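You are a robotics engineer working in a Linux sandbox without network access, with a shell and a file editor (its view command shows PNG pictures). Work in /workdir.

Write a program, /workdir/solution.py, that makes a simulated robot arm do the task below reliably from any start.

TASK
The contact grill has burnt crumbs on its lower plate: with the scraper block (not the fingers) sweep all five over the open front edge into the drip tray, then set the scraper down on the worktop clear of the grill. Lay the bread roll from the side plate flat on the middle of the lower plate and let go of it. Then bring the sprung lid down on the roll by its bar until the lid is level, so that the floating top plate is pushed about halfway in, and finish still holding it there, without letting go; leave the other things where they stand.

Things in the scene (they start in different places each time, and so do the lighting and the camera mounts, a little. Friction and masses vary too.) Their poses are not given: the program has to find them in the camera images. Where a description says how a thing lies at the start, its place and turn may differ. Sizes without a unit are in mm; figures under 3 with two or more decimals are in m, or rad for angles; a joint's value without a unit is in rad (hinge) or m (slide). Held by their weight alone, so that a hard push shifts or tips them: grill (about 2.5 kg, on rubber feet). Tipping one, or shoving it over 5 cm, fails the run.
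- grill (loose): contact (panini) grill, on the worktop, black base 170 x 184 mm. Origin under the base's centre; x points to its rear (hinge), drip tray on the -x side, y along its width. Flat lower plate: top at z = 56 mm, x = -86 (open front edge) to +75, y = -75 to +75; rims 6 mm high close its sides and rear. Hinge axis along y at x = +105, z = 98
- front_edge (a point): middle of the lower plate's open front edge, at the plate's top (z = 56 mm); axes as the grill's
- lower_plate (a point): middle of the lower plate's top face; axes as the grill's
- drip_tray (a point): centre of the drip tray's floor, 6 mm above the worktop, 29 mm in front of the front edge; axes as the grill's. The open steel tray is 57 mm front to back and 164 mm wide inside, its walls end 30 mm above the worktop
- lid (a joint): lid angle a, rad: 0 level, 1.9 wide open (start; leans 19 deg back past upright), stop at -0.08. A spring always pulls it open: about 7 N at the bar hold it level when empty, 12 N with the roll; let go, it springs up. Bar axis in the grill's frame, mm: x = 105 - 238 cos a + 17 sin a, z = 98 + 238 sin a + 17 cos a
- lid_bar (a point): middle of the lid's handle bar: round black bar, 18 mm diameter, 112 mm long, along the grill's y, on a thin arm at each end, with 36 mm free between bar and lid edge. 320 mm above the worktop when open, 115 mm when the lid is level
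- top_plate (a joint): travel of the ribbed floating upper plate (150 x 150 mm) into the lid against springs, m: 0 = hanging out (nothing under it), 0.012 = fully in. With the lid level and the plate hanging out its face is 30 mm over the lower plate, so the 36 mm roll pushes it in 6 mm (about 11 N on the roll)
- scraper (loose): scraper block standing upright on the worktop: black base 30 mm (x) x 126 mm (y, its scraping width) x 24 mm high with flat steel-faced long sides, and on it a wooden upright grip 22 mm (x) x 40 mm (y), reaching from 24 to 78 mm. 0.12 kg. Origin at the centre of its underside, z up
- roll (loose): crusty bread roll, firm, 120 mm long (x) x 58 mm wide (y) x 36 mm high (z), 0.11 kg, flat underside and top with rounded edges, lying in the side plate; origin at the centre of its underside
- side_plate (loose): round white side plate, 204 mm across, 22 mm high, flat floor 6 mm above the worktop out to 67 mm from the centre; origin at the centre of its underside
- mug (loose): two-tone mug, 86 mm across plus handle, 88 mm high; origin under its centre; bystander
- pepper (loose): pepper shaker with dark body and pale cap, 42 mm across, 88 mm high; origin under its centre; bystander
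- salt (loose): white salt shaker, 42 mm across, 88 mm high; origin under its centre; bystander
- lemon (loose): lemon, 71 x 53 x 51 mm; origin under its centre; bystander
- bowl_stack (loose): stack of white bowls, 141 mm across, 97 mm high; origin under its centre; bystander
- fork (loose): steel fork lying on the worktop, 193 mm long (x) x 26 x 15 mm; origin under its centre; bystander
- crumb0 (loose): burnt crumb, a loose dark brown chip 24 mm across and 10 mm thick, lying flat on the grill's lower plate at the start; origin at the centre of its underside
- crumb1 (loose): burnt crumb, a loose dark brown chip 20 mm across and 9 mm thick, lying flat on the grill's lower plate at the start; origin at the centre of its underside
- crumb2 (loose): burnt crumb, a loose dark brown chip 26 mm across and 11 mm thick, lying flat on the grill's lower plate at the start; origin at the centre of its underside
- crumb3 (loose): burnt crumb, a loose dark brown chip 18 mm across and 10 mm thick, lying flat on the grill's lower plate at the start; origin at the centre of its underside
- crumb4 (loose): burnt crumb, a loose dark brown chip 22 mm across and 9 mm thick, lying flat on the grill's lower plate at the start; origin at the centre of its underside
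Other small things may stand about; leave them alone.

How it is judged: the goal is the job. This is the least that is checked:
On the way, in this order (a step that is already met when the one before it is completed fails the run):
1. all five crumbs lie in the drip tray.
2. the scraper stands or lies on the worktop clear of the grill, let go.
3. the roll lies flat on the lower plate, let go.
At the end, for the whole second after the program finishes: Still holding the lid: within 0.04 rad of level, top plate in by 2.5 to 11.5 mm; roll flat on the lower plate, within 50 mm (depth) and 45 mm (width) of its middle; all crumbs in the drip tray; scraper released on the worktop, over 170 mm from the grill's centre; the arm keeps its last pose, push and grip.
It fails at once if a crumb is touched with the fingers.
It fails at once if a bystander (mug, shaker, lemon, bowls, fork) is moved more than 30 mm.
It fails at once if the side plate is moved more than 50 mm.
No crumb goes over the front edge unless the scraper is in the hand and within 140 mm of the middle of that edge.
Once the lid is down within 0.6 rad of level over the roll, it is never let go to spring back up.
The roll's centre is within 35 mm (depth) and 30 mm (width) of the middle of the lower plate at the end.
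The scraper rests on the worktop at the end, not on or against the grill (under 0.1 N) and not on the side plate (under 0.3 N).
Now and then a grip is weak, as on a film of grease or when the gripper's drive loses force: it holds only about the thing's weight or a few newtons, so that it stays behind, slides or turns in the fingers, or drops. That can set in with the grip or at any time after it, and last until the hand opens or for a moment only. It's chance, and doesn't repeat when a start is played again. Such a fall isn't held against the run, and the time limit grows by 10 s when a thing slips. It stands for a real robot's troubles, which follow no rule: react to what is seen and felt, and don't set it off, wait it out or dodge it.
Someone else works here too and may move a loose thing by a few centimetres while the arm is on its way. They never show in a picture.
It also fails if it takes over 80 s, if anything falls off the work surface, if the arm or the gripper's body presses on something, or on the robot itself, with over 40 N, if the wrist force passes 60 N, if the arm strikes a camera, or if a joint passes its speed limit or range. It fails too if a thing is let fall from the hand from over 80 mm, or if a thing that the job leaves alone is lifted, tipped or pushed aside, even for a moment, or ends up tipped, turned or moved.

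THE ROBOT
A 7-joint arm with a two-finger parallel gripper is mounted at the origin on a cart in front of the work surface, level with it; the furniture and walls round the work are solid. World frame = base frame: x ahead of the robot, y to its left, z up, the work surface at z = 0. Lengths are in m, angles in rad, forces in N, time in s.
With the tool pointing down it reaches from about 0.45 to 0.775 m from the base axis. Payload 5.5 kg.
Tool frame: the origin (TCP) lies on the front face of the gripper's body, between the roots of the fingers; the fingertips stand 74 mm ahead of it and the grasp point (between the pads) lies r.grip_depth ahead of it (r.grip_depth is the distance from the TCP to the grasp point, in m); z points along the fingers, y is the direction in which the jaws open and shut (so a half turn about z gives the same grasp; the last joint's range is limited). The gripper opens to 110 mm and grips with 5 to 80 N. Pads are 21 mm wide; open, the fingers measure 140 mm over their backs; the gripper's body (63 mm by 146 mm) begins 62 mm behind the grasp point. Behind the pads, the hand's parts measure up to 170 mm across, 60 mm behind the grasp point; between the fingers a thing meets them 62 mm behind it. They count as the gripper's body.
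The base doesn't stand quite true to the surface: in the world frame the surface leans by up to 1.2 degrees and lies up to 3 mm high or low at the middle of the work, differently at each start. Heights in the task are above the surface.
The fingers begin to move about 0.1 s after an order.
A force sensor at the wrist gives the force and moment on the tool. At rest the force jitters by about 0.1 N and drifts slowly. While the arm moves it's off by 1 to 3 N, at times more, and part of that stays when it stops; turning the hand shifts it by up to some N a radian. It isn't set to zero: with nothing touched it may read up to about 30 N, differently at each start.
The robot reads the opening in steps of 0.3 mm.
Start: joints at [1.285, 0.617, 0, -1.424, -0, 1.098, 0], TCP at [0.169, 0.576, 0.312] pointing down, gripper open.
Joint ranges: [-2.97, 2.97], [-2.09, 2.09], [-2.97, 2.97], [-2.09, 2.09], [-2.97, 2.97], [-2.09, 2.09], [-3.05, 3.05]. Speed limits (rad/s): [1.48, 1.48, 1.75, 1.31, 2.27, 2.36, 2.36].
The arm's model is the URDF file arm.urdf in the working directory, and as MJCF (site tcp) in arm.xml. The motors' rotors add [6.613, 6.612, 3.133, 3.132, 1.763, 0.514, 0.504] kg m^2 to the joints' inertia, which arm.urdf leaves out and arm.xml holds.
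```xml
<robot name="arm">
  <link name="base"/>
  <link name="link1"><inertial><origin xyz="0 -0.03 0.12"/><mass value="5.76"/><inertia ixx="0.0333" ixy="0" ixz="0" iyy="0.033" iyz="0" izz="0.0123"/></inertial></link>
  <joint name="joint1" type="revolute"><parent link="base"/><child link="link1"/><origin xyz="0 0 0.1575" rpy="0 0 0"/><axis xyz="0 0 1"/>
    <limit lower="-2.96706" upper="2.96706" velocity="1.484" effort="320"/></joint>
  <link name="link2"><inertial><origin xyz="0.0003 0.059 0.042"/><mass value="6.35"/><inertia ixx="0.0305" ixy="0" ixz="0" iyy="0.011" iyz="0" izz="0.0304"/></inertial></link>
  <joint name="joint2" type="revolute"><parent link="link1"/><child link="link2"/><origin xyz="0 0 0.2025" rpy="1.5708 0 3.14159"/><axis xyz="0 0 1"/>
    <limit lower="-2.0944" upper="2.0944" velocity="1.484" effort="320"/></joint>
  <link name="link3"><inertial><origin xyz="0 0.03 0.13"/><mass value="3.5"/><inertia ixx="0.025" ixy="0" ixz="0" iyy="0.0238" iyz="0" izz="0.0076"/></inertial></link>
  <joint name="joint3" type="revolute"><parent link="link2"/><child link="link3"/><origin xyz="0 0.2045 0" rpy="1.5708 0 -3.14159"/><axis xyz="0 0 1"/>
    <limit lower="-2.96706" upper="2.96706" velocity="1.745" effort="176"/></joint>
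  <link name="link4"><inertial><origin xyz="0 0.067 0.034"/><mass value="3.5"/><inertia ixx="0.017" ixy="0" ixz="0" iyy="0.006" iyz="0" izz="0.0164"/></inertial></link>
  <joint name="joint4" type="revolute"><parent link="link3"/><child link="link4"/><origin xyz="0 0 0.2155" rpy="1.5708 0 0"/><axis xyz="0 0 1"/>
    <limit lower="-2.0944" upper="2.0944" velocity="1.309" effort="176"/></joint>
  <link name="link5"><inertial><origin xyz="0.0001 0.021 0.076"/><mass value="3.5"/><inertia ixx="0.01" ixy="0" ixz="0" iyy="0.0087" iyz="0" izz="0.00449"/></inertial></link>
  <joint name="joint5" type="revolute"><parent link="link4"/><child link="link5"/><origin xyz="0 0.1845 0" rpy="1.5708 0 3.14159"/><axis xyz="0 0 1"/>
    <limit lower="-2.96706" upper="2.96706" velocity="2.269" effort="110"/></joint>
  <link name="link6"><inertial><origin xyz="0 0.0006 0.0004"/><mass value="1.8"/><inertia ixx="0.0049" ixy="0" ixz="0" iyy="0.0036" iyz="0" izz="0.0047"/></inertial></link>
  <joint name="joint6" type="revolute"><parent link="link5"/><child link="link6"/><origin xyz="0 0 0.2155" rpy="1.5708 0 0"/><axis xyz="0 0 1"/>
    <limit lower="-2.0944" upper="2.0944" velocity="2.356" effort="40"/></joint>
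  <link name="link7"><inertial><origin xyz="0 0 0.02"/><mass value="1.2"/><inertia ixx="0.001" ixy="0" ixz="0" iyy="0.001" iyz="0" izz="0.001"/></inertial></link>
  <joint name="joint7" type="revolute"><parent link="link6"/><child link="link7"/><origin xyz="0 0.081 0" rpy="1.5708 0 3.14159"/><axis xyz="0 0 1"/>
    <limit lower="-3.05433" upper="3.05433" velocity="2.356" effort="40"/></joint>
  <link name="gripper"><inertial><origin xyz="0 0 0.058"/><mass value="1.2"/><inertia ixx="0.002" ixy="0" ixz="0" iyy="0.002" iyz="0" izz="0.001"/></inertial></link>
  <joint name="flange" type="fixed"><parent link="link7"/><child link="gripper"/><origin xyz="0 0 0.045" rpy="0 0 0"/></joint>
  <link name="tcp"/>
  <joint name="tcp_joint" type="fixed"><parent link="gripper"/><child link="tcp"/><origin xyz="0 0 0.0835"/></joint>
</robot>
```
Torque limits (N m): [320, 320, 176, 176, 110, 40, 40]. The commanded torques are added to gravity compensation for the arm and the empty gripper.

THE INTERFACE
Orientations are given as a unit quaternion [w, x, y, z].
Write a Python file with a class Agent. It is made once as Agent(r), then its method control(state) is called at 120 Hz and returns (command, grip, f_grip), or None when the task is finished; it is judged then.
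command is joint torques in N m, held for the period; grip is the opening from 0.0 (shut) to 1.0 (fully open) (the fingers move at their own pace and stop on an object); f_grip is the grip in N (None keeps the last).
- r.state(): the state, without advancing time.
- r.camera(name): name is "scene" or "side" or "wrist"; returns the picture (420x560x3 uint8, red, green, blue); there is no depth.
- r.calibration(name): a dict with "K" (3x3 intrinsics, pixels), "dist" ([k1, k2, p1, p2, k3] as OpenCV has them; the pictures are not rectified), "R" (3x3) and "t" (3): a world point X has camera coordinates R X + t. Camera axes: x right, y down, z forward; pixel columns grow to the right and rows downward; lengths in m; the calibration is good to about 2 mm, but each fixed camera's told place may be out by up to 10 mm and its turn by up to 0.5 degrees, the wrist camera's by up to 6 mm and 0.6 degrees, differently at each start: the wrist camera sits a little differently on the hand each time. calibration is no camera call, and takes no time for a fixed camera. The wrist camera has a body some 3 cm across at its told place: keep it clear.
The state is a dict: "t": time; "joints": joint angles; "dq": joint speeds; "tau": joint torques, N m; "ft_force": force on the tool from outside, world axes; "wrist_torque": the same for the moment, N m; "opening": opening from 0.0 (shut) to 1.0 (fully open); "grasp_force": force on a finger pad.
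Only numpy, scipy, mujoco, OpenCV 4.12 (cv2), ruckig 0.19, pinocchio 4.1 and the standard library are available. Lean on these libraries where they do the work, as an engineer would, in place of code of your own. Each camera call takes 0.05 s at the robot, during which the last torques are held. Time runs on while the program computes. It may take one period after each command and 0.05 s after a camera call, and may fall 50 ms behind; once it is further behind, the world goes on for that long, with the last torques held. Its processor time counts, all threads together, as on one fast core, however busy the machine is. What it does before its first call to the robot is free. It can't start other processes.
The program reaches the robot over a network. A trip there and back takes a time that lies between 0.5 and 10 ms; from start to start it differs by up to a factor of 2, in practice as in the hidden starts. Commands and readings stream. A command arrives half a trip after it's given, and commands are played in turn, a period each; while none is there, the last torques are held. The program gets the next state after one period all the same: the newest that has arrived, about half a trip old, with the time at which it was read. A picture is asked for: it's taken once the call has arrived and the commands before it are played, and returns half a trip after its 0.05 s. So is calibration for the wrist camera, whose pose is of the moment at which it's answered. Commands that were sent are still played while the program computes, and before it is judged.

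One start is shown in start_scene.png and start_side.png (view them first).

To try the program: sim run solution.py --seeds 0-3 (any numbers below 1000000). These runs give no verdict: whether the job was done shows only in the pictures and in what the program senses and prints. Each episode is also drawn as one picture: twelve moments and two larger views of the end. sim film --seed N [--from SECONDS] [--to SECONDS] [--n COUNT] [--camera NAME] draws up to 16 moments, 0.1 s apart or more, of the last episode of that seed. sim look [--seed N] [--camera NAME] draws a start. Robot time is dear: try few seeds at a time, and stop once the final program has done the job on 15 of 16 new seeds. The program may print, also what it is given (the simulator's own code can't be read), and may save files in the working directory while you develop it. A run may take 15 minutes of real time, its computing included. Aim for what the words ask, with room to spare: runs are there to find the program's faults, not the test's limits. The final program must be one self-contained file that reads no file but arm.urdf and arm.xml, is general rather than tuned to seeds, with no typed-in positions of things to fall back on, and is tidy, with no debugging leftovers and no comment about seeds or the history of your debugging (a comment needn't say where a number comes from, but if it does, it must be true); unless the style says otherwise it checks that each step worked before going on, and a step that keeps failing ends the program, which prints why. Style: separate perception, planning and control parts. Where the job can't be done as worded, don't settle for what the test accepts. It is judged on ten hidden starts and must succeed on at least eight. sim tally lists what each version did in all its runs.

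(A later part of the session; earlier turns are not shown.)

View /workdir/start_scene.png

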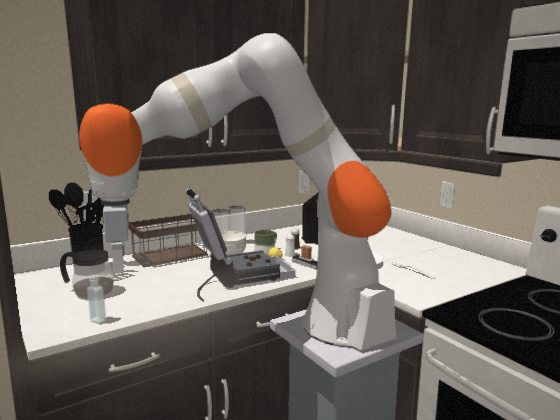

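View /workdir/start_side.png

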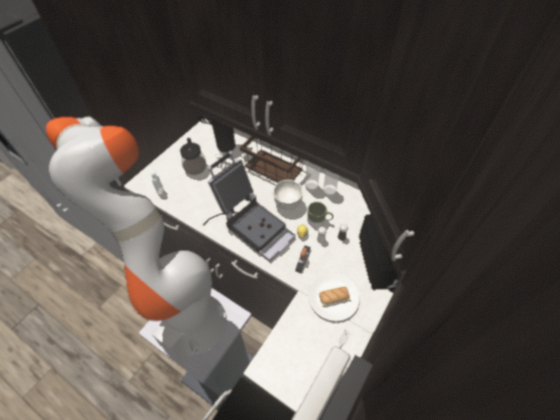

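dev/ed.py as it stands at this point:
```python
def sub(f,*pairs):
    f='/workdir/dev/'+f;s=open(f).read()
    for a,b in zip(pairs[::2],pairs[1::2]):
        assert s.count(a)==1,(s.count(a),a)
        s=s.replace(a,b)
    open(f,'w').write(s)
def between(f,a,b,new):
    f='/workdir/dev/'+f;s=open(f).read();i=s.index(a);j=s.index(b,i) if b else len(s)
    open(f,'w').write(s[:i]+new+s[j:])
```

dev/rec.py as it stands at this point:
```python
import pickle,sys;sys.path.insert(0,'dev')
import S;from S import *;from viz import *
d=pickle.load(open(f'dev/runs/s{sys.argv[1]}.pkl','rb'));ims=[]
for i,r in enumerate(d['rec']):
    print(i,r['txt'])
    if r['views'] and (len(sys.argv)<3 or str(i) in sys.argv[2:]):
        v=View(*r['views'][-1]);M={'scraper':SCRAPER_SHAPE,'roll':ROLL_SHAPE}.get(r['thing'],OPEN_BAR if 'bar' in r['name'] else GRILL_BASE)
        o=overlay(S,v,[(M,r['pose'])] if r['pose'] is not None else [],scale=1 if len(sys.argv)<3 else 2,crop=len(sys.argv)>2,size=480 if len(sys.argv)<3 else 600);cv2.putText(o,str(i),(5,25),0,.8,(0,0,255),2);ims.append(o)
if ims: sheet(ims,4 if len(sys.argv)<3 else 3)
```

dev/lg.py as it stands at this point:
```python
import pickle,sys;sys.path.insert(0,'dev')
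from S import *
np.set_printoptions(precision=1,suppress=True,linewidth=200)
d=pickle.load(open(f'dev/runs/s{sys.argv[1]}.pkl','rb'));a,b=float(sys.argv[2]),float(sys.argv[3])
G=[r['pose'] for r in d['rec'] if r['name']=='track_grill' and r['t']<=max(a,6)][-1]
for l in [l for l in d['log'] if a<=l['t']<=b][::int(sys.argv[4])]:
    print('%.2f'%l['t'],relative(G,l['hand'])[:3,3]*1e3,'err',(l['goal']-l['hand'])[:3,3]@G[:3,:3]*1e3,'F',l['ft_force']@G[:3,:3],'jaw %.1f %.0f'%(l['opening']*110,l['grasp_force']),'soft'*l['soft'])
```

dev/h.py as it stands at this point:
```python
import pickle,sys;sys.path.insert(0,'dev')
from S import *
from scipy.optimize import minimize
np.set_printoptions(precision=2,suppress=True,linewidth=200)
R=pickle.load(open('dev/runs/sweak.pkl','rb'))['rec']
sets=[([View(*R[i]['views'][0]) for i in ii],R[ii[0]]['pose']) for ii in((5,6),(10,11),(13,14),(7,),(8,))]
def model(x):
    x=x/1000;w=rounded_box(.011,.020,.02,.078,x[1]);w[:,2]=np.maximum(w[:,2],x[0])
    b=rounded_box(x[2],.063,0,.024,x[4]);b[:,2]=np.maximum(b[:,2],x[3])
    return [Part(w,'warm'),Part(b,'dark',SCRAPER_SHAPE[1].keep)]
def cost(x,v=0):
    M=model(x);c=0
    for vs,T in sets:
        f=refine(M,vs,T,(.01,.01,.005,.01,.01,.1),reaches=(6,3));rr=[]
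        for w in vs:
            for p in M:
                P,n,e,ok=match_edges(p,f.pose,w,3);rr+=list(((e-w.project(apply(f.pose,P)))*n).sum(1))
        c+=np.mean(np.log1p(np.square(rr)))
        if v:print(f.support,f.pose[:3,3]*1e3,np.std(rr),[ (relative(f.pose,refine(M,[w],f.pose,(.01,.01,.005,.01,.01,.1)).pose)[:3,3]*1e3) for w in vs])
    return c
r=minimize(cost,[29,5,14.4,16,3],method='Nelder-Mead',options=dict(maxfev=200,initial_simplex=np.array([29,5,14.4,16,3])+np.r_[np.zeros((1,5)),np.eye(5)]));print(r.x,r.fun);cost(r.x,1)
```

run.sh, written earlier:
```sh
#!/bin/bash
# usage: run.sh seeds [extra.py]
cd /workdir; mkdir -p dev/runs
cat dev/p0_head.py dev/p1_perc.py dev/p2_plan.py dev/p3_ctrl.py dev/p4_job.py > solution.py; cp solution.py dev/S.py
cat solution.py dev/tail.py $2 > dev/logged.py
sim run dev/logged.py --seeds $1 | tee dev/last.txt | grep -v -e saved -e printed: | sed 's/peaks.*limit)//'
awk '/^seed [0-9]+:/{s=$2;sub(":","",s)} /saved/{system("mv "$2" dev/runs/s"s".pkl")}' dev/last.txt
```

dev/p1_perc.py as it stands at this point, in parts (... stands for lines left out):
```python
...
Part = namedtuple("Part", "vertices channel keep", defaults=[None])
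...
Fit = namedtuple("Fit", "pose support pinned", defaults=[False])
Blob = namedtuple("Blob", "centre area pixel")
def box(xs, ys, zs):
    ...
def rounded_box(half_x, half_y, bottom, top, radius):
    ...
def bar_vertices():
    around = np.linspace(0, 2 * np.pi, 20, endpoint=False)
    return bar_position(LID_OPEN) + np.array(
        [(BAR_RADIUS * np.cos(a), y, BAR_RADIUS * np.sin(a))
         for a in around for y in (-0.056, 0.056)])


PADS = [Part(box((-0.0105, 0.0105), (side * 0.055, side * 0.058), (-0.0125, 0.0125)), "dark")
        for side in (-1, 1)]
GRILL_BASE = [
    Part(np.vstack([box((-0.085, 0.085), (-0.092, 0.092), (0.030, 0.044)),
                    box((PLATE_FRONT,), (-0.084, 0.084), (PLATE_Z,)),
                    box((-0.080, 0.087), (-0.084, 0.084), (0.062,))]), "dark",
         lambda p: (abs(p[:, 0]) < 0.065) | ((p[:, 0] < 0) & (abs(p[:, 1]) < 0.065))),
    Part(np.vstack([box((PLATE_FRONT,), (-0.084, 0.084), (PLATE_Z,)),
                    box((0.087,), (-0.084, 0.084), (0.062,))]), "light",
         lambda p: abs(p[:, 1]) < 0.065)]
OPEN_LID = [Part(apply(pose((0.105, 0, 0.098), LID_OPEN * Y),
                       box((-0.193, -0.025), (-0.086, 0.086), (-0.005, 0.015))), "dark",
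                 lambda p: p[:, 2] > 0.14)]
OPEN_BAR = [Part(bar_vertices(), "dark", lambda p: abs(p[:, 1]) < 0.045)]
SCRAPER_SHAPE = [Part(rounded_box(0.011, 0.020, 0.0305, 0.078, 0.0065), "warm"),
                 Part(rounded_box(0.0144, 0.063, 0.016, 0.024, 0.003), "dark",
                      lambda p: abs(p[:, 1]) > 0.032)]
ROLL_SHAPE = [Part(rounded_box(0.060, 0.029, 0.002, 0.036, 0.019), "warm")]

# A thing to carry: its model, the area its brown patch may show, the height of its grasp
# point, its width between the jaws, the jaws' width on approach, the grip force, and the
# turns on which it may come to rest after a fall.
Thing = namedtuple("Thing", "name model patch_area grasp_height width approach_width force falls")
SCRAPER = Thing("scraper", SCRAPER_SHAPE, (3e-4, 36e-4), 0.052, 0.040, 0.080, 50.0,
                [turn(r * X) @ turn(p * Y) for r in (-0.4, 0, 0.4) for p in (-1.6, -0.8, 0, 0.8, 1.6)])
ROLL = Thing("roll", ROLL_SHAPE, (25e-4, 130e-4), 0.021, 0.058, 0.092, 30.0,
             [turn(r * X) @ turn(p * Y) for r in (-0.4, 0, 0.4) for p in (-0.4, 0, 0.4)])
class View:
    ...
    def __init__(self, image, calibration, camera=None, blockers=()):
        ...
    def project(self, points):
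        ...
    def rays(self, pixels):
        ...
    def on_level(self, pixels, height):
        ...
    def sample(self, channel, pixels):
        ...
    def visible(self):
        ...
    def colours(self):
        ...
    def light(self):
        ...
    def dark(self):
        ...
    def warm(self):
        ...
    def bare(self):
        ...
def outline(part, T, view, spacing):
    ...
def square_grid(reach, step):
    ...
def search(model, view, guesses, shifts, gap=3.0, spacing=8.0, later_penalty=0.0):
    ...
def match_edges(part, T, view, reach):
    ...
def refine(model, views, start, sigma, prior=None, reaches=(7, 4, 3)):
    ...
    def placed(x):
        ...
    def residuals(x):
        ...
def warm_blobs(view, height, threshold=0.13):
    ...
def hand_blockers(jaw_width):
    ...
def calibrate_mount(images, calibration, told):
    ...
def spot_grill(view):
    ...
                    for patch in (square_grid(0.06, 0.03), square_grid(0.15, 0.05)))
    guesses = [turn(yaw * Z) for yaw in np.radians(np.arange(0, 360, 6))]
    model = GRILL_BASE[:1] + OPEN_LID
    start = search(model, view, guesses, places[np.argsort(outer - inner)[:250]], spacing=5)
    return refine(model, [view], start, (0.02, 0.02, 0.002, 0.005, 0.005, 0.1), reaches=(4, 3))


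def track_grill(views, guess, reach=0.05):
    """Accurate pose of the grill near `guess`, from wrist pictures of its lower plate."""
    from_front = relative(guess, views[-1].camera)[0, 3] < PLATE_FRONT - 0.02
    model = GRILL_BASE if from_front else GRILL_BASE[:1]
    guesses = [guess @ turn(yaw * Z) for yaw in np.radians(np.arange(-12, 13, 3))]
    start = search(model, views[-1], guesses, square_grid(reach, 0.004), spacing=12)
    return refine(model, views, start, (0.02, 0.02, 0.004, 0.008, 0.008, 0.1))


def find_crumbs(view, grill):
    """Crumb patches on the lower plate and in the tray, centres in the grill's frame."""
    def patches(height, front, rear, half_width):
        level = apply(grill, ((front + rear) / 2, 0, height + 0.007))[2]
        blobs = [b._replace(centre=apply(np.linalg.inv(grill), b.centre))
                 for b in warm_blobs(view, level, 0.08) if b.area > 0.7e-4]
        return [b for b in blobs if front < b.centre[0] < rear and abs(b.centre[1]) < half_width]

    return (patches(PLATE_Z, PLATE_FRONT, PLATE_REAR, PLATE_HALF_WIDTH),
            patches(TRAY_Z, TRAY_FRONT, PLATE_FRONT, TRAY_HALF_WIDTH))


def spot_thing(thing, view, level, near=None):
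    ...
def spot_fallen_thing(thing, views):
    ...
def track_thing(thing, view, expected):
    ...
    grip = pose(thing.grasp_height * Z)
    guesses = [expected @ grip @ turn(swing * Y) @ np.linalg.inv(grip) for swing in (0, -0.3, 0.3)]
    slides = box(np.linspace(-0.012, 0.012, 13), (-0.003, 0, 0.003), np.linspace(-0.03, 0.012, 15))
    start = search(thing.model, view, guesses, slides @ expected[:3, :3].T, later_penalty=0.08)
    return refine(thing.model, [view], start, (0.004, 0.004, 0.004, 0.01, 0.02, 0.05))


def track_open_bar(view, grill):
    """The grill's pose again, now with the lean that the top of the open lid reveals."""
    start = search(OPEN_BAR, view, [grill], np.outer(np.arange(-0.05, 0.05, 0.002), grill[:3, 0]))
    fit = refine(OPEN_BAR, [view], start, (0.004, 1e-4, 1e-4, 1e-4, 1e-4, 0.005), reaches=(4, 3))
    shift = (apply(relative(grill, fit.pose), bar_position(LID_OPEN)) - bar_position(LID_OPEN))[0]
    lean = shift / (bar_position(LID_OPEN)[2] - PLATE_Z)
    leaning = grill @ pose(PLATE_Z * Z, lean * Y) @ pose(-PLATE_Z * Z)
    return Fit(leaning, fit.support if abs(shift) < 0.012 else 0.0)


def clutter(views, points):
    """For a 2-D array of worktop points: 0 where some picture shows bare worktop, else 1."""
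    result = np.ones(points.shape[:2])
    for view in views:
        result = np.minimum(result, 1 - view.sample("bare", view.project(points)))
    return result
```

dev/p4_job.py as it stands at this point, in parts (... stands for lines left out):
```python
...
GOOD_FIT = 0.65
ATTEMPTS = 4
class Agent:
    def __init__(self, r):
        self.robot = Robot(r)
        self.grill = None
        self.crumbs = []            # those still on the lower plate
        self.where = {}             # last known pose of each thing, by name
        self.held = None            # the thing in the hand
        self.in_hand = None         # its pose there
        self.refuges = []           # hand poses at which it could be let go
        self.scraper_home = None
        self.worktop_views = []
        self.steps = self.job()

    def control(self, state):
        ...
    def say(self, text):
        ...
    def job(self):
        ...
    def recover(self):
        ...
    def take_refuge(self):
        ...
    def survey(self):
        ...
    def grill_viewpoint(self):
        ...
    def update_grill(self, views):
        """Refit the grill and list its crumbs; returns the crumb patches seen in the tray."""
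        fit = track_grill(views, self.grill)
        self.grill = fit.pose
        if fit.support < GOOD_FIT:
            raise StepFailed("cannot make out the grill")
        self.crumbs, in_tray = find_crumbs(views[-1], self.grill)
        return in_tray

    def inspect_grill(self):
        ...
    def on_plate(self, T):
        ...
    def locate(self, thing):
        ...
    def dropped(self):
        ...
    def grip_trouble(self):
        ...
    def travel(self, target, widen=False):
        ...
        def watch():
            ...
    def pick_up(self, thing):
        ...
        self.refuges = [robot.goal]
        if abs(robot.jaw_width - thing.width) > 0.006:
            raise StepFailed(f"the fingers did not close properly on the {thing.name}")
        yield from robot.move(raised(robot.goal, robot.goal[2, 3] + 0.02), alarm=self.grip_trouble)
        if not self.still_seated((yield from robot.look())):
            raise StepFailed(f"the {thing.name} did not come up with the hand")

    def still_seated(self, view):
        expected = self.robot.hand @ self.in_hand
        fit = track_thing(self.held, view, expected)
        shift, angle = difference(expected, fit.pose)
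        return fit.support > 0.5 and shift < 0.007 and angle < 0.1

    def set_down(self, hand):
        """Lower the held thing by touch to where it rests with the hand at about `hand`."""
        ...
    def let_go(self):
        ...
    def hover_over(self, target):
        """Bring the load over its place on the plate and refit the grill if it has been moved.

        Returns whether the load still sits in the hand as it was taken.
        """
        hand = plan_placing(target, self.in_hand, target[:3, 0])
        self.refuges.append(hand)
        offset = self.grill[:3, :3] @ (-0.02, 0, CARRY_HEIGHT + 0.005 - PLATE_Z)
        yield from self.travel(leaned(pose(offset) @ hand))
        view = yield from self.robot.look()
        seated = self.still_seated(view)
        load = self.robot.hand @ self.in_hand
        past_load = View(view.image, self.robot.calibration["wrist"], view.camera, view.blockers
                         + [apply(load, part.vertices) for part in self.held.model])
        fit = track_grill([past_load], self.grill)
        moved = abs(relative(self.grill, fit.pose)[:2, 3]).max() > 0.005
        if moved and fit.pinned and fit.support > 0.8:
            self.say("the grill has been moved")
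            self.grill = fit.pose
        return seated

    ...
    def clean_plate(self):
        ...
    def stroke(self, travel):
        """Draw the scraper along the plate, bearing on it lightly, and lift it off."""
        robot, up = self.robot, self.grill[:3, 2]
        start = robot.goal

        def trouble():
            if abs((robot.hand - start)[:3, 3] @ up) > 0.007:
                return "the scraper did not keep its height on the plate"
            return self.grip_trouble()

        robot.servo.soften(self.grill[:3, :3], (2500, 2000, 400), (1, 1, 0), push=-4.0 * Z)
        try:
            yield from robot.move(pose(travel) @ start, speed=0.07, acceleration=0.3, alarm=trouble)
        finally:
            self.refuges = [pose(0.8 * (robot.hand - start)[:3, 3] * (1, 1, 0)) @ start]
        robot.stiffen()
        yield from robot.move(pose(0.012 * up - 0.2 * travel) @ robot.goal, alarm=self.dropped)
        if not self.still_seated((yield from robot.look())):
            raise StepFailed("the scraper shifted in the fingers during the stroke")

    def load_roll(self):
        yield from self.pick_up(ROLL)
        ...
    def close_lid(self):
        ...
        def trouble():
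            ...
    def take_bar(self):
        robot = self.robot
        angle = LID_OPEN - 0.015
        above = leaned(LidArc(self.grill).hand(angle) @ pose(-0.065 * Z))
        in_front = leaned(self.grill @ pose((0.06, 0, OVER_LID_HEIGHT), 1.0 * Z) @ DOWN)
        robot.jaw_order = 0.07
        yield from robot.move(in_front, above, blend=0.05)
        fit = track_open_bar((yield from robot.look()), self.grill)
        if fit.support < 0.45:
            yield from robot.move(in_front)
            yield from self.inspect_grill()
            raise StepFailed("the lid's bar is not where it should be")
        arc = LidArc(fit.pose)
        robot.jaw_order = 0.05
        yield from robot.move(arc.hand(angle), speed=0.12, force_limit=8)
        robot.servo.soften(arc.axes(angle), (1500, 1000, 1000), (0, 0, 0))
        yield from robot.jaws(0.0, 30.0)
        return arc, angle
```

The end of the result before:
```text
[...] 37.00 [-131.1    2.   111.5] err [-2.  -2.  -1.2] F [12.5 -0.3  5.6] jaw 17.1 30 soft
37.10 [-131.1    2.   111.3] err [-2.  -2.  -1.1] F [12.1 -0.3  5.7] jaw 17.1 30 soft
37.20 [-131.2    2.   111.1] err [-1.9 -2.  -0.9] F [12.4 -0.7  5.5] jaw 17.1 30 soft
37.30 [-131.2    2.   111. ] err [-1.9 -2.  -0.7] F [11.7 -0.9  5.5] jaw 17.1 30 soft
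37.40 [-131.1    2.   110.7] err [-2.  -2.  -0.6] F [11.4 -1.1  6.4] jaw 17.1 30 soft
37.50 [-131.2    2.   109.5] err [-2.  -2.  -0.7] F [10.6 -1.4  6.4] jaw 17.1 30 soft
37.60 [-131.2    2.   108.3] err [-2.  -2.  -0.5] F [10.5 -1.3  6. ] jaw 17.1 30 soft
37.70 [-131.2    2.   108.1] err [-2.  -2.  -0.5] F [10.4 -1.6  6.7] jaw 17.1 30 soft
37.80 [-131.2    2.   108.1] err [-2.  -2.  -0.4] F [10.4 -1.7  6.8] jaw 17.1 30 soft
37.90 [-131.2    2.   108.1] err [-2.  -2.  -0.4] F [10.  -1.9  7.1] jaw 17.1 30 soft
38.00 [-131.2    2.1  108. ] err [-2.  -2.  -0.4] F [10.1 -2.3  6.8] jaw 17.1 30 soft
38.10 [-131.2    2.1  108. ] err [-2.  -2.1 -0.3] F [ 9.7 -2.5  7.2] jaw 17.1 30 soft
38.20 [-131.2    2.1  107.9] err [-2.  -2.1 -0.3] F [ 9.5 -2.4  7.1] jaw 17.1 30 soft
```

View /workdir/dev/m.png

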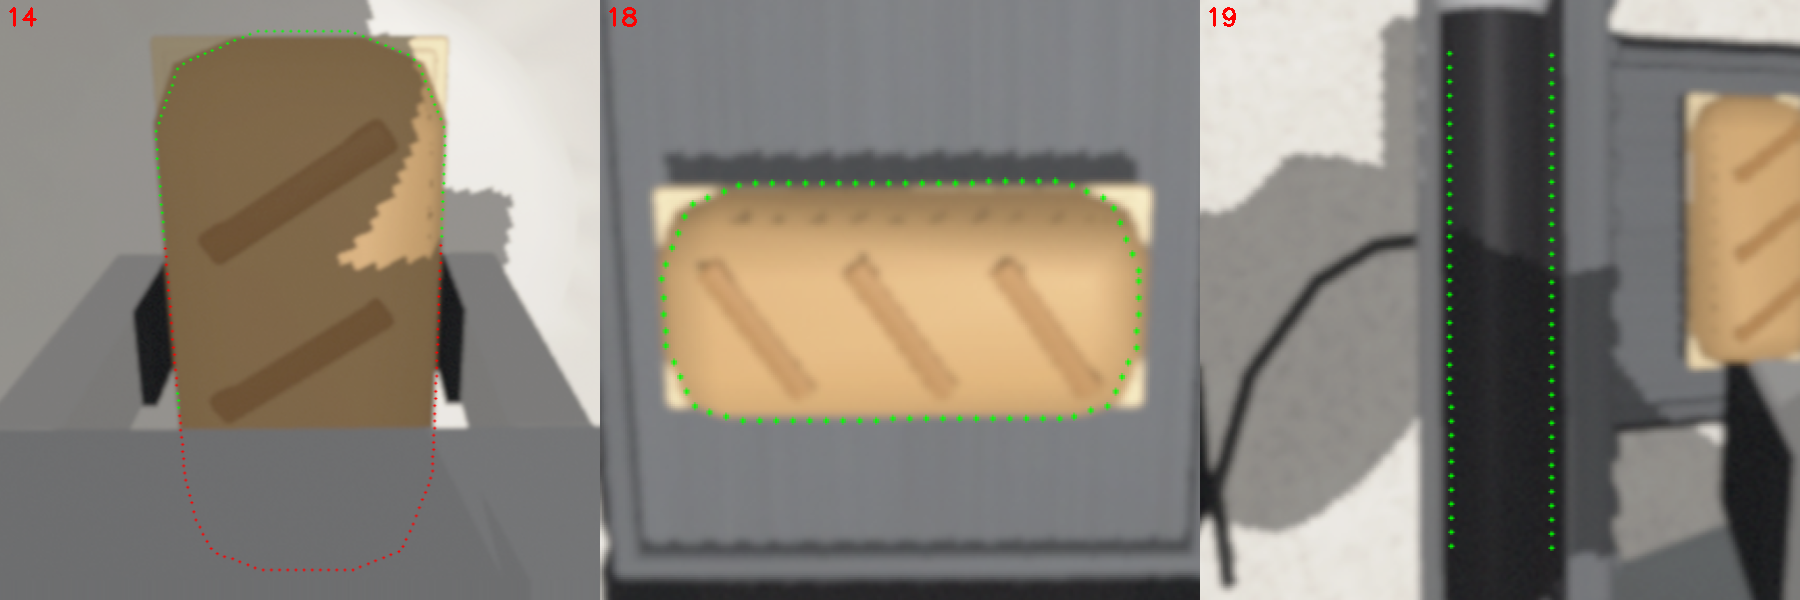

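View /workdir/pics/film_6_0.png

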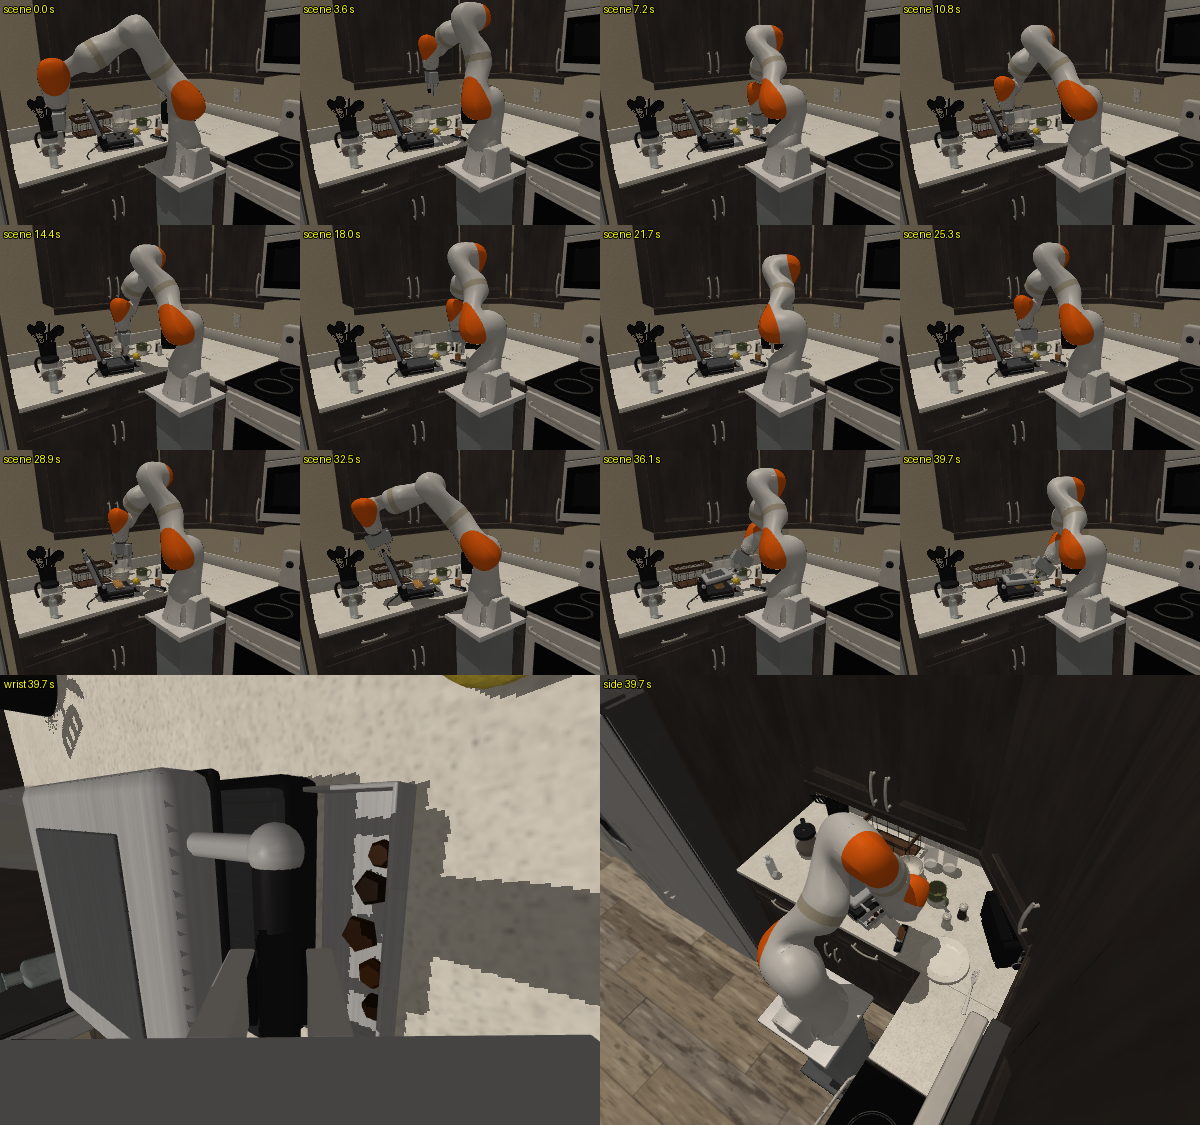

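```bash
cd /workdir/dev; python - <<'E'
from ed import *
between('p1_perc.py','def track_open_bar','def clutter','''def track_open_bar(view, grill):
    """The grill's pose as the open lid's bar shows it, along the grill's x axis only."""
    start = search(OPEN_BAR, view, [grill], np.outer(np.arange(-0.05, 0.05, 0.002), grill[:3, 0]))
    return refine(OPEN_BAR, [view], start, (0.004, 1e-4, 0.002, 1e-4, 1e-4, 0.003), reaches=(4, 3))


def level_by_touch(grill, touched):
    """The grill's pose with the height and slope of points felt along its lower plate."""
    x, _, z = apply(np.linalg.inv(grill), touched).T
    slope, height = np.polyfit(x, z, 1)
    return grill @ pose(height * Z, -slope * Y) @ pose(-PLATE_Z * Z)


''')
between('p1_perc.py','def track_grill','def find_crumbs','''def track_grill(views, guess, levelled):
    """Accurate pose of the grill near `guess`, from wrist pictures of its lower plate.

    Once the guess is `levelled` by touch, its height and slope are kept.
    """
    from_front = relative(guess, views[-1].camera)[0, 3] < PLATE_FRONT - 0.02
    model = GRILL_BASE if from_front else GRILL_BASE[:1]
    guesses = [guess @ turn(yaw * Z) for yaw in np.radians(np.arange(-15, 16, 3))]
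    shifts = square_grid(0.056, 0.004) @ guess[:3, :3].T
    start = search(model, views[-1], guesses, shifts, spacing=12)
    height, slope = (1e-5, 1e-5) if levelled else (0.004, 0.008)
    return refine(model, views, start, (0.02, 0.02, height, slope, slope, 0.1))


''')
sub('p4_job.py',"track_grill(views, self.grill)","track_grill(views, self.grill, self.levelled)","track_grill([past_load], self.grill)","track_grill([past_load], self.grill, self.levelled)",
"        self.crumbs = []            #","        self.levelled = False       # whether its plate's height and slope have been felt\n        self.crumbs = []            #",
'''        start = robot.goal

        def trouble():
''','''        start, hands = robot.goal, []

        def trouble():
            hands.append(robot.hand)
''','''during the stroke")
''','''during the stroke")
        touched = (np.array(hands[len(hands) // 4:]) @ self.in_hand)[:, :3, 3]
        self.grill, self.levelled = level_by_touch(self.grill, touched), True
''','''    def still_seated(self, view):
''','''    def still_seated(self, view):
        """Whether the load sits in the hand as it did; if so, its pose there is refined."""
''',"        return fit.support > 0.5 and shift < 0.007 and angle < 0.1\n",'''        if fit.support < 0.4 or shift > 0.008 or angle > 0.1:
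            return False
        self.in_hand = settle_in_jaws(relative(self.robot.hand, fit.pose))
        return True
''',"        above = leaned(LidArc(self.grill).hand(angle) @ pose(-0.065 * Z))","        arc = LidArc(self.grill)\n        above = leaned(arc.hand(angle) @ pose((0, -0.025, -0.065)))",
"if fit.support < 0.45:","if fit.support < 0.4 or difference(self.grill, fit.pose)[0] > 0.01:","        arc = LidArc(fit.pose)\n        robot.jaw_order = 0.05\n        yield from robot.move(arc.hand(angle), speed=0.12, force_limit=8)","        yield from robot.move(arc.hand(angle) @ pose(-0.035 * Z), arc.hand(angle), speed=0.12,\n                              force_limit=9)")
sub('p1_perc.py','rounded_box(0.060, 0.029, 0.002, 0.036, 0.019)','rounded_box(0.060, 0.0295, 0.008, 0.036, 0.014)')
E
cat > truth.py <<'E'
_B=Agent
class Agent(_B):
    def load_roll(s):
        r=s.robot;r.jaw_order=0.0;G0=[x['pose'] for x in _REC if x['name']=='track_grill'][0]
        for x in(-0.06,0.05):
            h=s.grill@pose((x,0,PLATE_Z+0.0125+0.009))@DOWN
            yield from r.move(pose(.01*Z)@r.goal,h);yield from r.touch_down(.02)
            print('tip touch x',x,'err vs stroke %.1f vs vision %.1f'%tuple(1e3*(relative(g,r.hand)[2,3]-PLATE_Z-.0125) for g in(s.grill,G0)))
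        yield from _B.load_roll(s)
    def close_lid(s):
        yield from _B.close_lid(s)
        r=s.robot;arc=LidArc(s.grill);L=[]
        yield from r.follow(arc.plan(0,.12,.04));yield from r.wait(.3);f0=r.force
        def al():
            L.append((arc.angle(r.hand,r.jaw_width),relative(s.grill,r.hand)[2,3]*1e3+1.6,(r.force-f0)[2]))
            return 'stop' if L[-1][2]>15 else None
        try: yield from r.follow(arc.plan(.12,-.075,.012),al)
        except StepFailed: pass
        print(' | '.join('%.3f %.1f %.1f'%l for l in L[::16]+L[-1:]))
E
cd ..; dev/run.sh 0-2 dev/truth.py; for s in 0 1 2; do python dev/rec.py $s x; done
```

```text
seed 0: ran (49.02 s, 0.32 s of it while the program computed)
  : {'wrist_N': 23.42, 'joint_speed': 0.65}
    [  4.2 s] found the grill, with 5 crumbs
    [ 18.9 s] crumbs are in the tray and the scraper is put away
    tip touch x -0.06 err vs stroke 2.8 vs vision 6.2
    tip touch x 0.05 err vs stroke 2.8 vs vision 7.3
    [ 34.2 s] the roll lies 3 mm from the middle of the plate
    [ 42.9 s] holding the lid -0.002 rad from level with 17 N
    0.120 142.4 0.0 | 0.120 142.3 0.1 | 0.117 141.1 -0.1 | 0.111 139.8 0.2 | 0.103 138.3 0.2 | 0.097 136.8 0.4 | 0.092 135.3 0.7 | 0.084 133.7 1.3 | 0.078 132.4 4.0 | 0.072 131.0 3.8 | 0.067 129.4 4.5 | 0.059 127.8 4.8 | 0.053 126.2 5.7 | 0.046 124.6 5.9 | 0.040 122.9 6.2 | 0.032 121.2 7.1 | 0.024 119.6 7.3 | 0.019 118.0 7.6 | 0.011 116.3 8.5 | 0.005 114.9 11.2 | -0.001 113.5 11.9 | -0.006 111.9 12.3 | -0.014 110.2 13.6 | -0.022 108.5 13.2 | -0.027 106.9 14.2 | -0.033 105.9 16.1
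seed 1: ran (53.83 s, 0.33 s of it while the program computed)
  : {'wrist_N': 19.73, 'joint_speed': 0.65}
    [  4.6 s] found the grill, with 5 crumbs
    [ 18.8 s] crumbs are in the tray and the scraper is put away
    tip touch x -0.06 err vs stroke 2.5 vs vision 6.3
    tip touch x 0.05 err vs stroke 2.6 vs vision 7.4
    [ 26.0 s] load_roll: the hand ran into something
    tip touch x -0.06 err vs stroke 2.5 vs vision 6.3
    tip touch x 0.05 err vs stroke 2.6 vs vision 7.4
    [ 34.5 s] load_roll: the hand ran into something
    tip touch x -0.06 err vs stroke 2.5 vs vision 6.3
    tip touch x 0.05 err vs stroke 2.6 vs vision 7.4
    [ 43.0 s] load_roll: the hand ran into something
    tip touch x -0.06 err vs stroke 2.5 vs vision 6.3
    tip touch x 0.05 err vs stroke 2.6 vs vision 7.4
    [ 51.5 s] load_roll: the hand ran into something
    [ 52.3 s] giving up: load_roll failed 4 times
seed 2: ran (67.93 s, 0.34 s of it while the program computed)
  : {'wrist_N': 19.82, 'joint_speed': 0.65}; upsets: ['scraper was moved 19 mm at 5.0 s']
    [  4.4 s] found the grill, with 5 crumbs
    [ 18.3 s] clean_plate: cannot make out the grill
    [ 26.0 s] clean_plate: cannot make out the grill
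    [ 33.7 s] clean_plate: cannot make out the grill
    [ 41.4 s] crumbs are in the tray and the scraper is put away
    tip touch x -0.06 err vs stroke 2.5 vs vision 6.8
    tip touch x 0.05 err vs stroke 2.5 vs vision 9.1
    [ 56.8 s] load_roll: cannot make out the grill
    tip touch x -0.06 err vs stroke 2.5 vs vision 6.8
    [ 59.4 s] load_roll: the hand ran into something
    tip touch x -0.06 err vs stroke 2.6 vs vision 6.8
    [ 62.6 s] load_roll: the hand ran into something
    tip touch x -0.06 err vs stroke 2.5 vs vision 6.8
    [ 65.8 s] load_roll: the hand ran into something
    [ 66.4 s] giving up: load_roll failed 4 times
seed 0 drawn, picture: /workdir/pics/film_9_0.png
seed 1 drawn, picture: /workdir/pics/film_9_1.png
seed 2 drawn, picture: /workdir/pics/film_9_2.png
3 run
0   0.1 spot_grill  sup 0.95 [478.4 147.3  -0. ] [78.3 -0.   0. ] cpu 0.18 
1   0.1 spot_thing scraper sup 1.00 [ 403.7 -120.1   -0. ] [105.8  -0.    0. ] cpu 0.03 
2   0.1 spot_thing roll sup 0.78 [ 412.7 -318.2    5.9] [161.2  -0.    0. ] cpu 0.02 
3   4.2 calibrate_mount  sup 1.00 [ -70.9   -8.7 -122.1] [-89.9   0.1 -15.4] cpu 0.05 [-1.9 -3.2  2.3]
4   4.2 track_grill  sup 1.00 [495.6 150.6  -1.3] [77.7 -0.1  0.1] cpu 0.14 
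5   5.3 spot_thing scraper sup 1.00 [ 415.9 -121.1   -3.1] [104.8  -0.4  -0.1] cpu 0.10 
6   6.8 track_thing scraper sup 1.00 [ 415.1 -121.3   -1.3] [104.9  -0.2  -0.3] cpu 0.08 d=[0.1 0.8 1.8] 0.004
7   7.9 track_thing scraper sup 1.00 [ 413.6 -121.1   19.1] [104.9  -1.    2.3] cpu 0.06 d=[ 0.1 -0.1  2. ] 0.003
8   9.7 track_thing scraper sup 0.95 [500.9 182.  121.5] [77.8  0.1 -0. ] cpu 0.06 d=[ 0.  -0.2 -0.3] 0.003
9   9.7 track_grill  sup 0.99 [494.5 150.1  -1.2] [77.7 -0.2  0.1] cpu 0.08 
10  14.0 track_thing scraper sup 1.00 [483.3 101.6  69.9] [77.8 -0.3 -0.1] cpu 0.05 d=[-0.1 -0.2  0.7] 0.005
11  18.9 track_grill  sup 0.96 [495.8 149.9   2.7] [77.9 -0.6  0.1] cpu 0.09 
12  24.6 spot_thing roll sup 0.99 [ 421.3 -324.3   -1.4] [159.   -0.1  -0.1] cpu 0.05 
13  26.1 track_thing roll sup 0.99 [ 422.1 -323.4   -0.8] [158.8   0.1  -0.1] cpu 0.04 d=[-0.4 -1.1  0.6] 0.005
14  27.0 track_thing roll sup 1.00 [ 421.6 -324.6   19.2] [158.8  -0.2  -0.1] cpu 0.05 d=[-0.4  0.2  0.5] 0.004
15  29.7 track_thing roll sup 0.96 [490.3 123.5 127. ] [-12.3  -0.2   0.6] cpu 0.04 d=[ 0.1 -0.1  1.6] 0.005
16  29.7 track_grill  sup 1.00 [493.1 152.    2.7] [77.7 -0.6  0.1] cpu 0.08 
17  34.2 track_grill  sup 1.00 [495.7 149.9   2.7] [77.7 -0.6  0.1] cpu 0.08 
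18  34.2 spot_thing roll sup 0.80 [497.6 145.3  55.5] [167.9   0.    0. ] cpu 0.03 
19  36.0 track_open_bar  sup 1.00 [495.8 150.2  -0. ] [77.7 -0.6  0.1] cpu 0.02 
0   0.1 spot_grill  sup 1.00 [525.4  33.5  -0.3] [97.7 -0.   0. ] cpu 0.23 
1   0.1 spot_thing scraper sup 1.00 [ 451.6 -168.4   -0.1] [68.3 -0.   0. ] cpu 0.03 
2   0.1 spot_thing roll sup 1.00 [ 357.  -410.7    5.9] [144.8  -0.    0. ] cpu 0.02 
3   4.6 calibrate_mount  sup 1.00 [ -69.9  -14.6 -122.9] [-89.9   0.1 -15.4] cpu 0.03 [ 4.  -2.   1.8]
4   4.6 track_grill  sup 0.99 [534.7  49.4  -7.7] [97.4  0.5  0.1] cpu 0.12 
5   5.5 spot_thing scraper sup 1.00 [ 457.  -157.4   -2.6] [68.8 -0.1  0.3] cpu 0.10 
6   7.0 track_thing scraper sup 1.00 [ 456.8 -157.4   -3. ] [69.1  0.5  1. ] cpu 0.07 d=[-0.   0.2 -0.4] 0.015
7   7.9 track_thing scraper sup 1.00 [ 456.5 -157.2   17.3] [69.   0.3  0.6] cpu 0.05 d=[ 0.1  0.4 -0.3] 0.008
8   9.7 track_thing scraper sup 0.92 [538.5  82.  115.5] [97.2  2.1 -7.3] cpu 0.06 d=[-0.2  0.5  0.1] 0.011
9   9.7 track_grill  sup 0.98 [534.5  48.6  -7.2] [97.7  0.5  0.2] cpu 0.08 
10  14.1 track_thing scraper sup 1.00 [542.2   0.2  64.6] [97.5  0.4  0.3] cpu 0.05 d=[-0.   0.3  0.3] 0.005
11  18.8 track_grill  sup 0.77 [535.   49.1  -3.3] [97.3  0.   0.1] cpu 0.13 
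12  24.6 spot_thing roll sup 1.00 [ 357.5 -406.9    0.3] [145.7  -0.   -0.1] cpu 0.05 
13  33.1 spot_thing roll sup 1.00 [ 357.6 -406.9    0.2] [145.8  -0.   -0.1] cpu 0.04 
14  41.6 spot_thing roll sup 1.00 [ 357.6 -406.9    0.2] [145.8  -0.   -0.1] cpu 0.05 
15  50.2 spot_thing roll sup 1.00 [ 357.6 -406.9    0.3] [145.8  -0.   -0.1] cpu 0.05 
0   0.1 spot_grill  sup 1.00 [480.2  89.1   0.2] [88.4 -0.   0. ] cpu 0.23 
1   0.1 spot_thing scraper sup 0.91 [ 495.4 -123.8   -0. ] [88.9 -0.   0. ] cpu 0.04 
2   0.1 spot_thing roll sup 0.92 [ 494.8 -286.1    5.9] [160.8  -0.    0. ] cpu 0.02 
3   4.4 calibrate_mount  sup 1.00 [ -72.1   -9.5 -124.7] [-90.1   0.  -15.4] cpu 0.05 [-1.1 -3.6 -0.5]
4   4.4 track_grill  sup 1.00 [471.8  78.3  -6.2] [87.5  0.4 -0. ] cpu 0.12 
5   5.3 spot_thing scraper sup 1.00 [ 503.9 -128.8   -4.4] [86.7 -0.3  0. ] cpu 0.10 
6   6.8 track_thing scraper sup 1.00 [ 504.8 -128.1   -4.9] [86.8  0.3  0.2] cpu 0.04 d=[ 0.8 -0.8 -0.5] 0.012
7   7.8 track_thing scraper sup 1.00 [ 504.  -127.8   15.5] [86.6 -0.2  0.1] cpu 0.06 d=[ 0.9  0.  -0.2] 0.002
8   9.5 track_thing scraper sup 0.95 [469.2 111.1 116.5] [87.4  0.6  0. ] cpu 0.04 d=[-0.1  0.  -0. ] 0.004
9   9.5 track_grill  sup 0.99 [472.4  77.8  -4.7] [87.5  0.2 -0. ] cpu 0.09 
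10  13.8 track_thing scraper sup 1.00 [465.6  28.7  66.1] [87.4  0.2  0.1] cpu 0.06 d=[-0.1  0.2  0.8] 0.006
11  18.3 track_grill  sup 0.65 [472.9  78.2  -0.7] [87.6 -0.8 -0. ] cpu 0.09 
12  19.2 spot_thing scraper sup 1.00 [ 503.7 -129.2   -4.1] [86.6 -0.3  0. ] cpu 0.13 
13  20.7 track_thing scraper sup 1.00 [ 504.2 -128.5   -5. ] [86.7  0.3  0.3] cpu 0.03 d=[ 0.7 -0.5 -0.9] 0.012
14  21.6 track_thing scraper sup 1.00 [ 503.7 -128.3   15.4] [86.5 -0.3  0.1] cpu 0.04 d=[ 0.9  0.  -0.6] 0.001
15  26.0 track_grill  sup 0.65 [473.   78.2  -0.7] [87.6 -0.8 -0. ] cpu 0.09 
16  26.9 spot_thing scraper sup 1.00 [ 503.7 -129.7   -4. ] [86.6 -0.3  0. ] cpu 0.14 
17  28.4 track_thing scraper sup 1.00 [ 504.1 -128.9   -4.9] [86.8  0.3  0.3] cpu 0.04 d=[ 0.8 -0.4 -0.9] 0.013
18  29.3 track_thing scraper sup 1.00 [ 503.7 -128.7   15.4] [86.6 -0.3  0. ] cpu 0.04 d=[ 0.9 -0.  -0.6] 0.001
19  33.7 track_grill  sup 0.64 [473.   78.2  -0.7] [87.7 -0.8 -0. ] cpu 0.07 
20  34.6 spot_thing scraper sup 1.00 [ 503.7 -129.6   -4. ] [86.7 -0.3  0. ] cpu 0.15 
21  36.1 track_thing scraper sup 1.00 [ 504.1 -128.8   -5. ] [86.9  0.2  0.3] cpu 0.04 d=[ 0.8 -0.4 -1.1] 0.011
22  37.1 track_thing scraper sup 1.00 [ 503.8 -128.7   15.4] [86.7 -0.3  0.1] cpu 0.04 d=[ 0.9 -0.  -0.7] 0.001
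23  41.4 track_grill  sup 0.65 [473.   78.2  -0.7] [87.7 -0.8 -0. ] cpu 0.07 
24  46.9 spot_thing roll sup 0.95 [ 485.1 -301.3   -4.5] [163.7  -0.1   0.1] cpu 0.04 
25  48.4 track_thing roll sup 0.97 [ 484.9 -301.8   -5.2] [164.3  -0.3   0.1] cpu 0.05 d=[ 0.1  0.6 -0.7] 0.010
26  49.3 track_thing roll sup 1.00 [ 484.8 -301.9   14.7] [164.1  -0.4   0.1] cpu 0.04 d=[ 0.   0.6 -0.9] 0.008
27  52.3 track_thing roll sup 0.82 [472.2  51.3 123.8] [-1.8 -0.1  0.8] cpu 0.04 d=[0.4 0.3 1.9] 0.008
28  52.3 track_grill  sup 1.00 [472.2  79.   -0.6] [87.6 -0.8 -0. ] cpu 0.08 
29  56.8 track_grill  sup 0.65 [473.   78.1  -0.7] [87.7 -0.8 -0. ] cpu 0.12
```

```bash
cd /workdir; for s in 0 1 2; do cp dev/runs/s$s.pkl dev/runs/struth$s.pkl; done; python dev/lg.py 1 24.6 26.2 8; cat > dev/h.py <<'E'
import pickle,sys;sys.path.insert(0,'dev')
from S import *
from scipy.optimize import minimize
np.set_printoptions(precision=2,suppress=True,linewidth=200)
sets=[]
for s,ii,g in((0,(4,9,16),11),(1,(4,9),11),(2,(4,9,28),11)):
    R=pickle.load(open(f'dev/runs/struth{s}.pkl','rb'))['rec'];vs=[View(*v) for i in ii for v in R[i]['views']]
    sets.append((vs,[v.camera.copy() for v in vs],R[3]['pose'],pose(.0026*Z)@R[g]['pose']));print(vs[0].K.ravel(),vs[0].dist)
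def model(x):
    hw,zt,rw,rx,fz=x[:5]/1000
    return [GRILL_BASE[0]._replace(vertices=np.vstack([box((-0.085, 0.085), (-hw, hw), (fz, zt)),box((PLATE_FRONT,), (-rw,rw), (PLATE_Z,)),box((-0.080, rx), (-rw,rw), (0.062,))])),GRILL_BASE[1]._replace(vertices=np.vstack([box((PLATE_FRONT,), (-rw,rw), (PLATE_Z,)),box((rx,), (-rw,rw), (0.062,))]))]
def cost(x,v=0):
    M=model(x);c=0
    for vs,cams,mount,T in sets:
        for w,cam in zip(vs,cams): w.camera=cam@np.linalg.inv(mount)@pose((x[5]/1000,0,-.0025))@mount;w.from_world=np.linalg.inv(w.camera)
        f=refine(M[:1],vs,T,(.01,.01,1e-5,.003,1e-5,.1),reaches=(5,3));rr=[]
        for k,w in enumerate(vs):
            for p in M[:2 if k<2 else 1]:
                P,n,e,ok=match_edges(p,f.pose,w,5);r=((e-w.project(apply(f.pose,P)))*n).sum(1);rr+=list(r)
                if v:print(k,[float(np.round(np.median(r[m]),2)) if m.any() else None for m in(P[:,1]>.07,P[:,1]<-.07,P[:,0]<-.07,P[:,0]>.07)])
        c+=np.mean(np.log1p(np.square(rr)))
        if v:g=refine(M,vs[:2],f.pose,(.02,.02,.01,.008,.008,.1));print('free',g.support,relative(f.pose,g.pose)[:3,3]*1e3)
    return c
x0=np.array([92,42,84,85,30,0.])
r=minimize(cost,x0,method='Nelder-Mead',options=dict(maxfev=350,initial_simplex=x0+np.r_[np.zeros((1,6)),-np.eye(6)]));print(r.x,r.fun);cost(r.x,1)
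E
python dev/h.py; sim film --seed 1 --from 24.6 --to 26.2 --n 6 --camera wrist
```

```text
24.65 [-434.6  224.9  160.7] err [-0.1  0.1 -0. ] F [-4.6 -0.9 -3.1] jaw 110.0 0 
24.72 [-434.5  224.9  160.4] err [-0.1  0.1 -0.2] F [-4.5 -1.2 -2. ] jaw 110.0 0 
24.78 [-434.3  225.4  157.8] err [ 0.   0.2 -0.9] F [-4.4 -1.9 -1.3] jaw 103.1 0 
24.85 [-433.8  226.6  150.8] err [ 0.1  0.3 -1.7] F [-4.4 -1.1 -0.8] jaw 94.9 0 
24.92 [-433.   228.1  141.3] err [ 0.2  0.3 -1.9] F [-4.7 -0.6 -3.5] jaw 92.6 0 
24.98 [-432.2  229.7  131.4] err [ 0.2  0.3 -1.9] F [-6.1 -1.7 -4.1] jaw 92.3 0 
25.05 [-431.4  231.3  121.6] err [ 0.2  0.3 -1.8] F [-4.8 -0.7 -2.4] jaw 92.0 0 
25.12 [-430.5  232.9  112.2] err [ 0.1  0.2 -1.5] F [-5.9 -1.9 -3.3] jaw 92.0 0 
25.18 [-430.   233.9  105.6] err [ 0.1  0.1 -0.8] F [-5.3 -1.3 -4.5] jaw 92.0 0 
25.25 [-429.8  234.2  100.8] err [-0.   0.  -0.9] F [-5.5 -0.6 -0.6] jaw 92.0 0 
25.32 [-429.8  234.2   93.4] err [-0.   0.  -1.6] F [-5.6 -1.3 -0.6] jaw 92.0 0 
25.38 [-429.8  234.2   83.7] err [-0.  -0.  -1.9] F [-3.9 -0.2 -2.9] jaw 92.0 0 
25.45 [-429.8  234.1   73.8] err [-0.  -0.  -1.8] F [-5.9 -0.4 -3.6] jaw 92.0 0 
25.52 [-429.8  234.1   64.8] err [-0.  -0.  -1.4] F [-4.9 -0.7 -6.6] jaw 92.0 0 
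25.58 [-429.8  234.1   59.4] err [-0.  -0.  -0.6] F [-5.2 -0.8 -3.7] jaw 92.0 0 
25.65 [-429.8  234.1   55. ] err [ 0.   0.  -0.9] F [-5.1 -0.6 -0.6] jaw 92.0 0 
25.72 [-429.8  234.1   47.2] err [ 0.   0.  -1.7] F [-7.  -1.  -2.7] jaw 92.0 0 
25.78 [-429.8  234.    37.5] err [-0.   0.  -1.8] F [-5.  -0.1 -4.7] jaw 92.0 0 
25.85 [-429.7  234.1   28.9] err [-0.  -0.  -1.3] F [-5.  -1.8 -4.5] jaw 92.0 0 
25.92 [-429.7  234.1   24.5] err [-0.  -0.  -0.4] F [-5.  -1.3 -4.6] jaw 92.0 0 
25.98 [-429.7  234.1   24.6] err [-0.  -0.  -0.1] F [-5.1 -0.8 -2.3] jaw 92.0 0 
26.05 [-429.7  234.1   25. ] err [-0.   0.   0.1] F [-5.4 -1.7 -3.9] jaw 92.0 0 
26.12 [-429.8  234.1   28.1] err [-0.  -0.   1.1] F [-5.7 -1.1 -7.1] jaw 92.0 0 
26.18 [-429.8  234.1   37.2] err [-0.  -0.   2.4] F [-5.8 -1.4 -6.8] jaw 92.0 0 
[312.9    0.   276.05   0.   312.9  211.44   0.     0.     1.  ] [-0.02  0.    0.    0.    0.  ]
[312.9    0.   276.05   0.   312.9  211.44   0.     0.     1.  ] [-0.02  0.    0.    0.    0.  ]
[312.9    0.   276.05   0.   312.9  211.44   0.     0.     1.  ] [-0.02  0.    0.    0.    0.  ]
[90.57 44.43 81.02 83.41 22.09  0.21] 0.5800265445197201
0 [-0.88, 0.85, -0.11, None]
0 [None, None, 0.31, 0.56]
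1 [-0.54, 0.51, 0.11, None]
1 [None, None, 0.22, 0.3]
2 [-0.22, -0.24, 0.11, None]
3 [None, -0.8, -0.26, None]
free 1.0 [ 0.08 -0.81  0.6 ]
0 [0.25, -0.03, -0.09, None]
0 [None, None, 0.22, 0.2]
1 [0.05, -0.12, -0.03, None]
1 [None, None, 0.26, None]
2 [0.1, 0.44, 0.02, None]
free 1.0 [-0.06  0.17  0.57]
0 [0.5, -0.68, 0.13, None]
0 [None, None, 0.09, -0.34]
1 [0.2, -0.56, 0.38, None]
1 [None, None, -0.62, -0.48]
2 [-0.01, -0.31, -0.32, None]
3 [None, 1.55, 0.28, None]
free 1.0 [-0.16  0.53 -0.83]
picture: /workdir/pics/part_0_1.png
```

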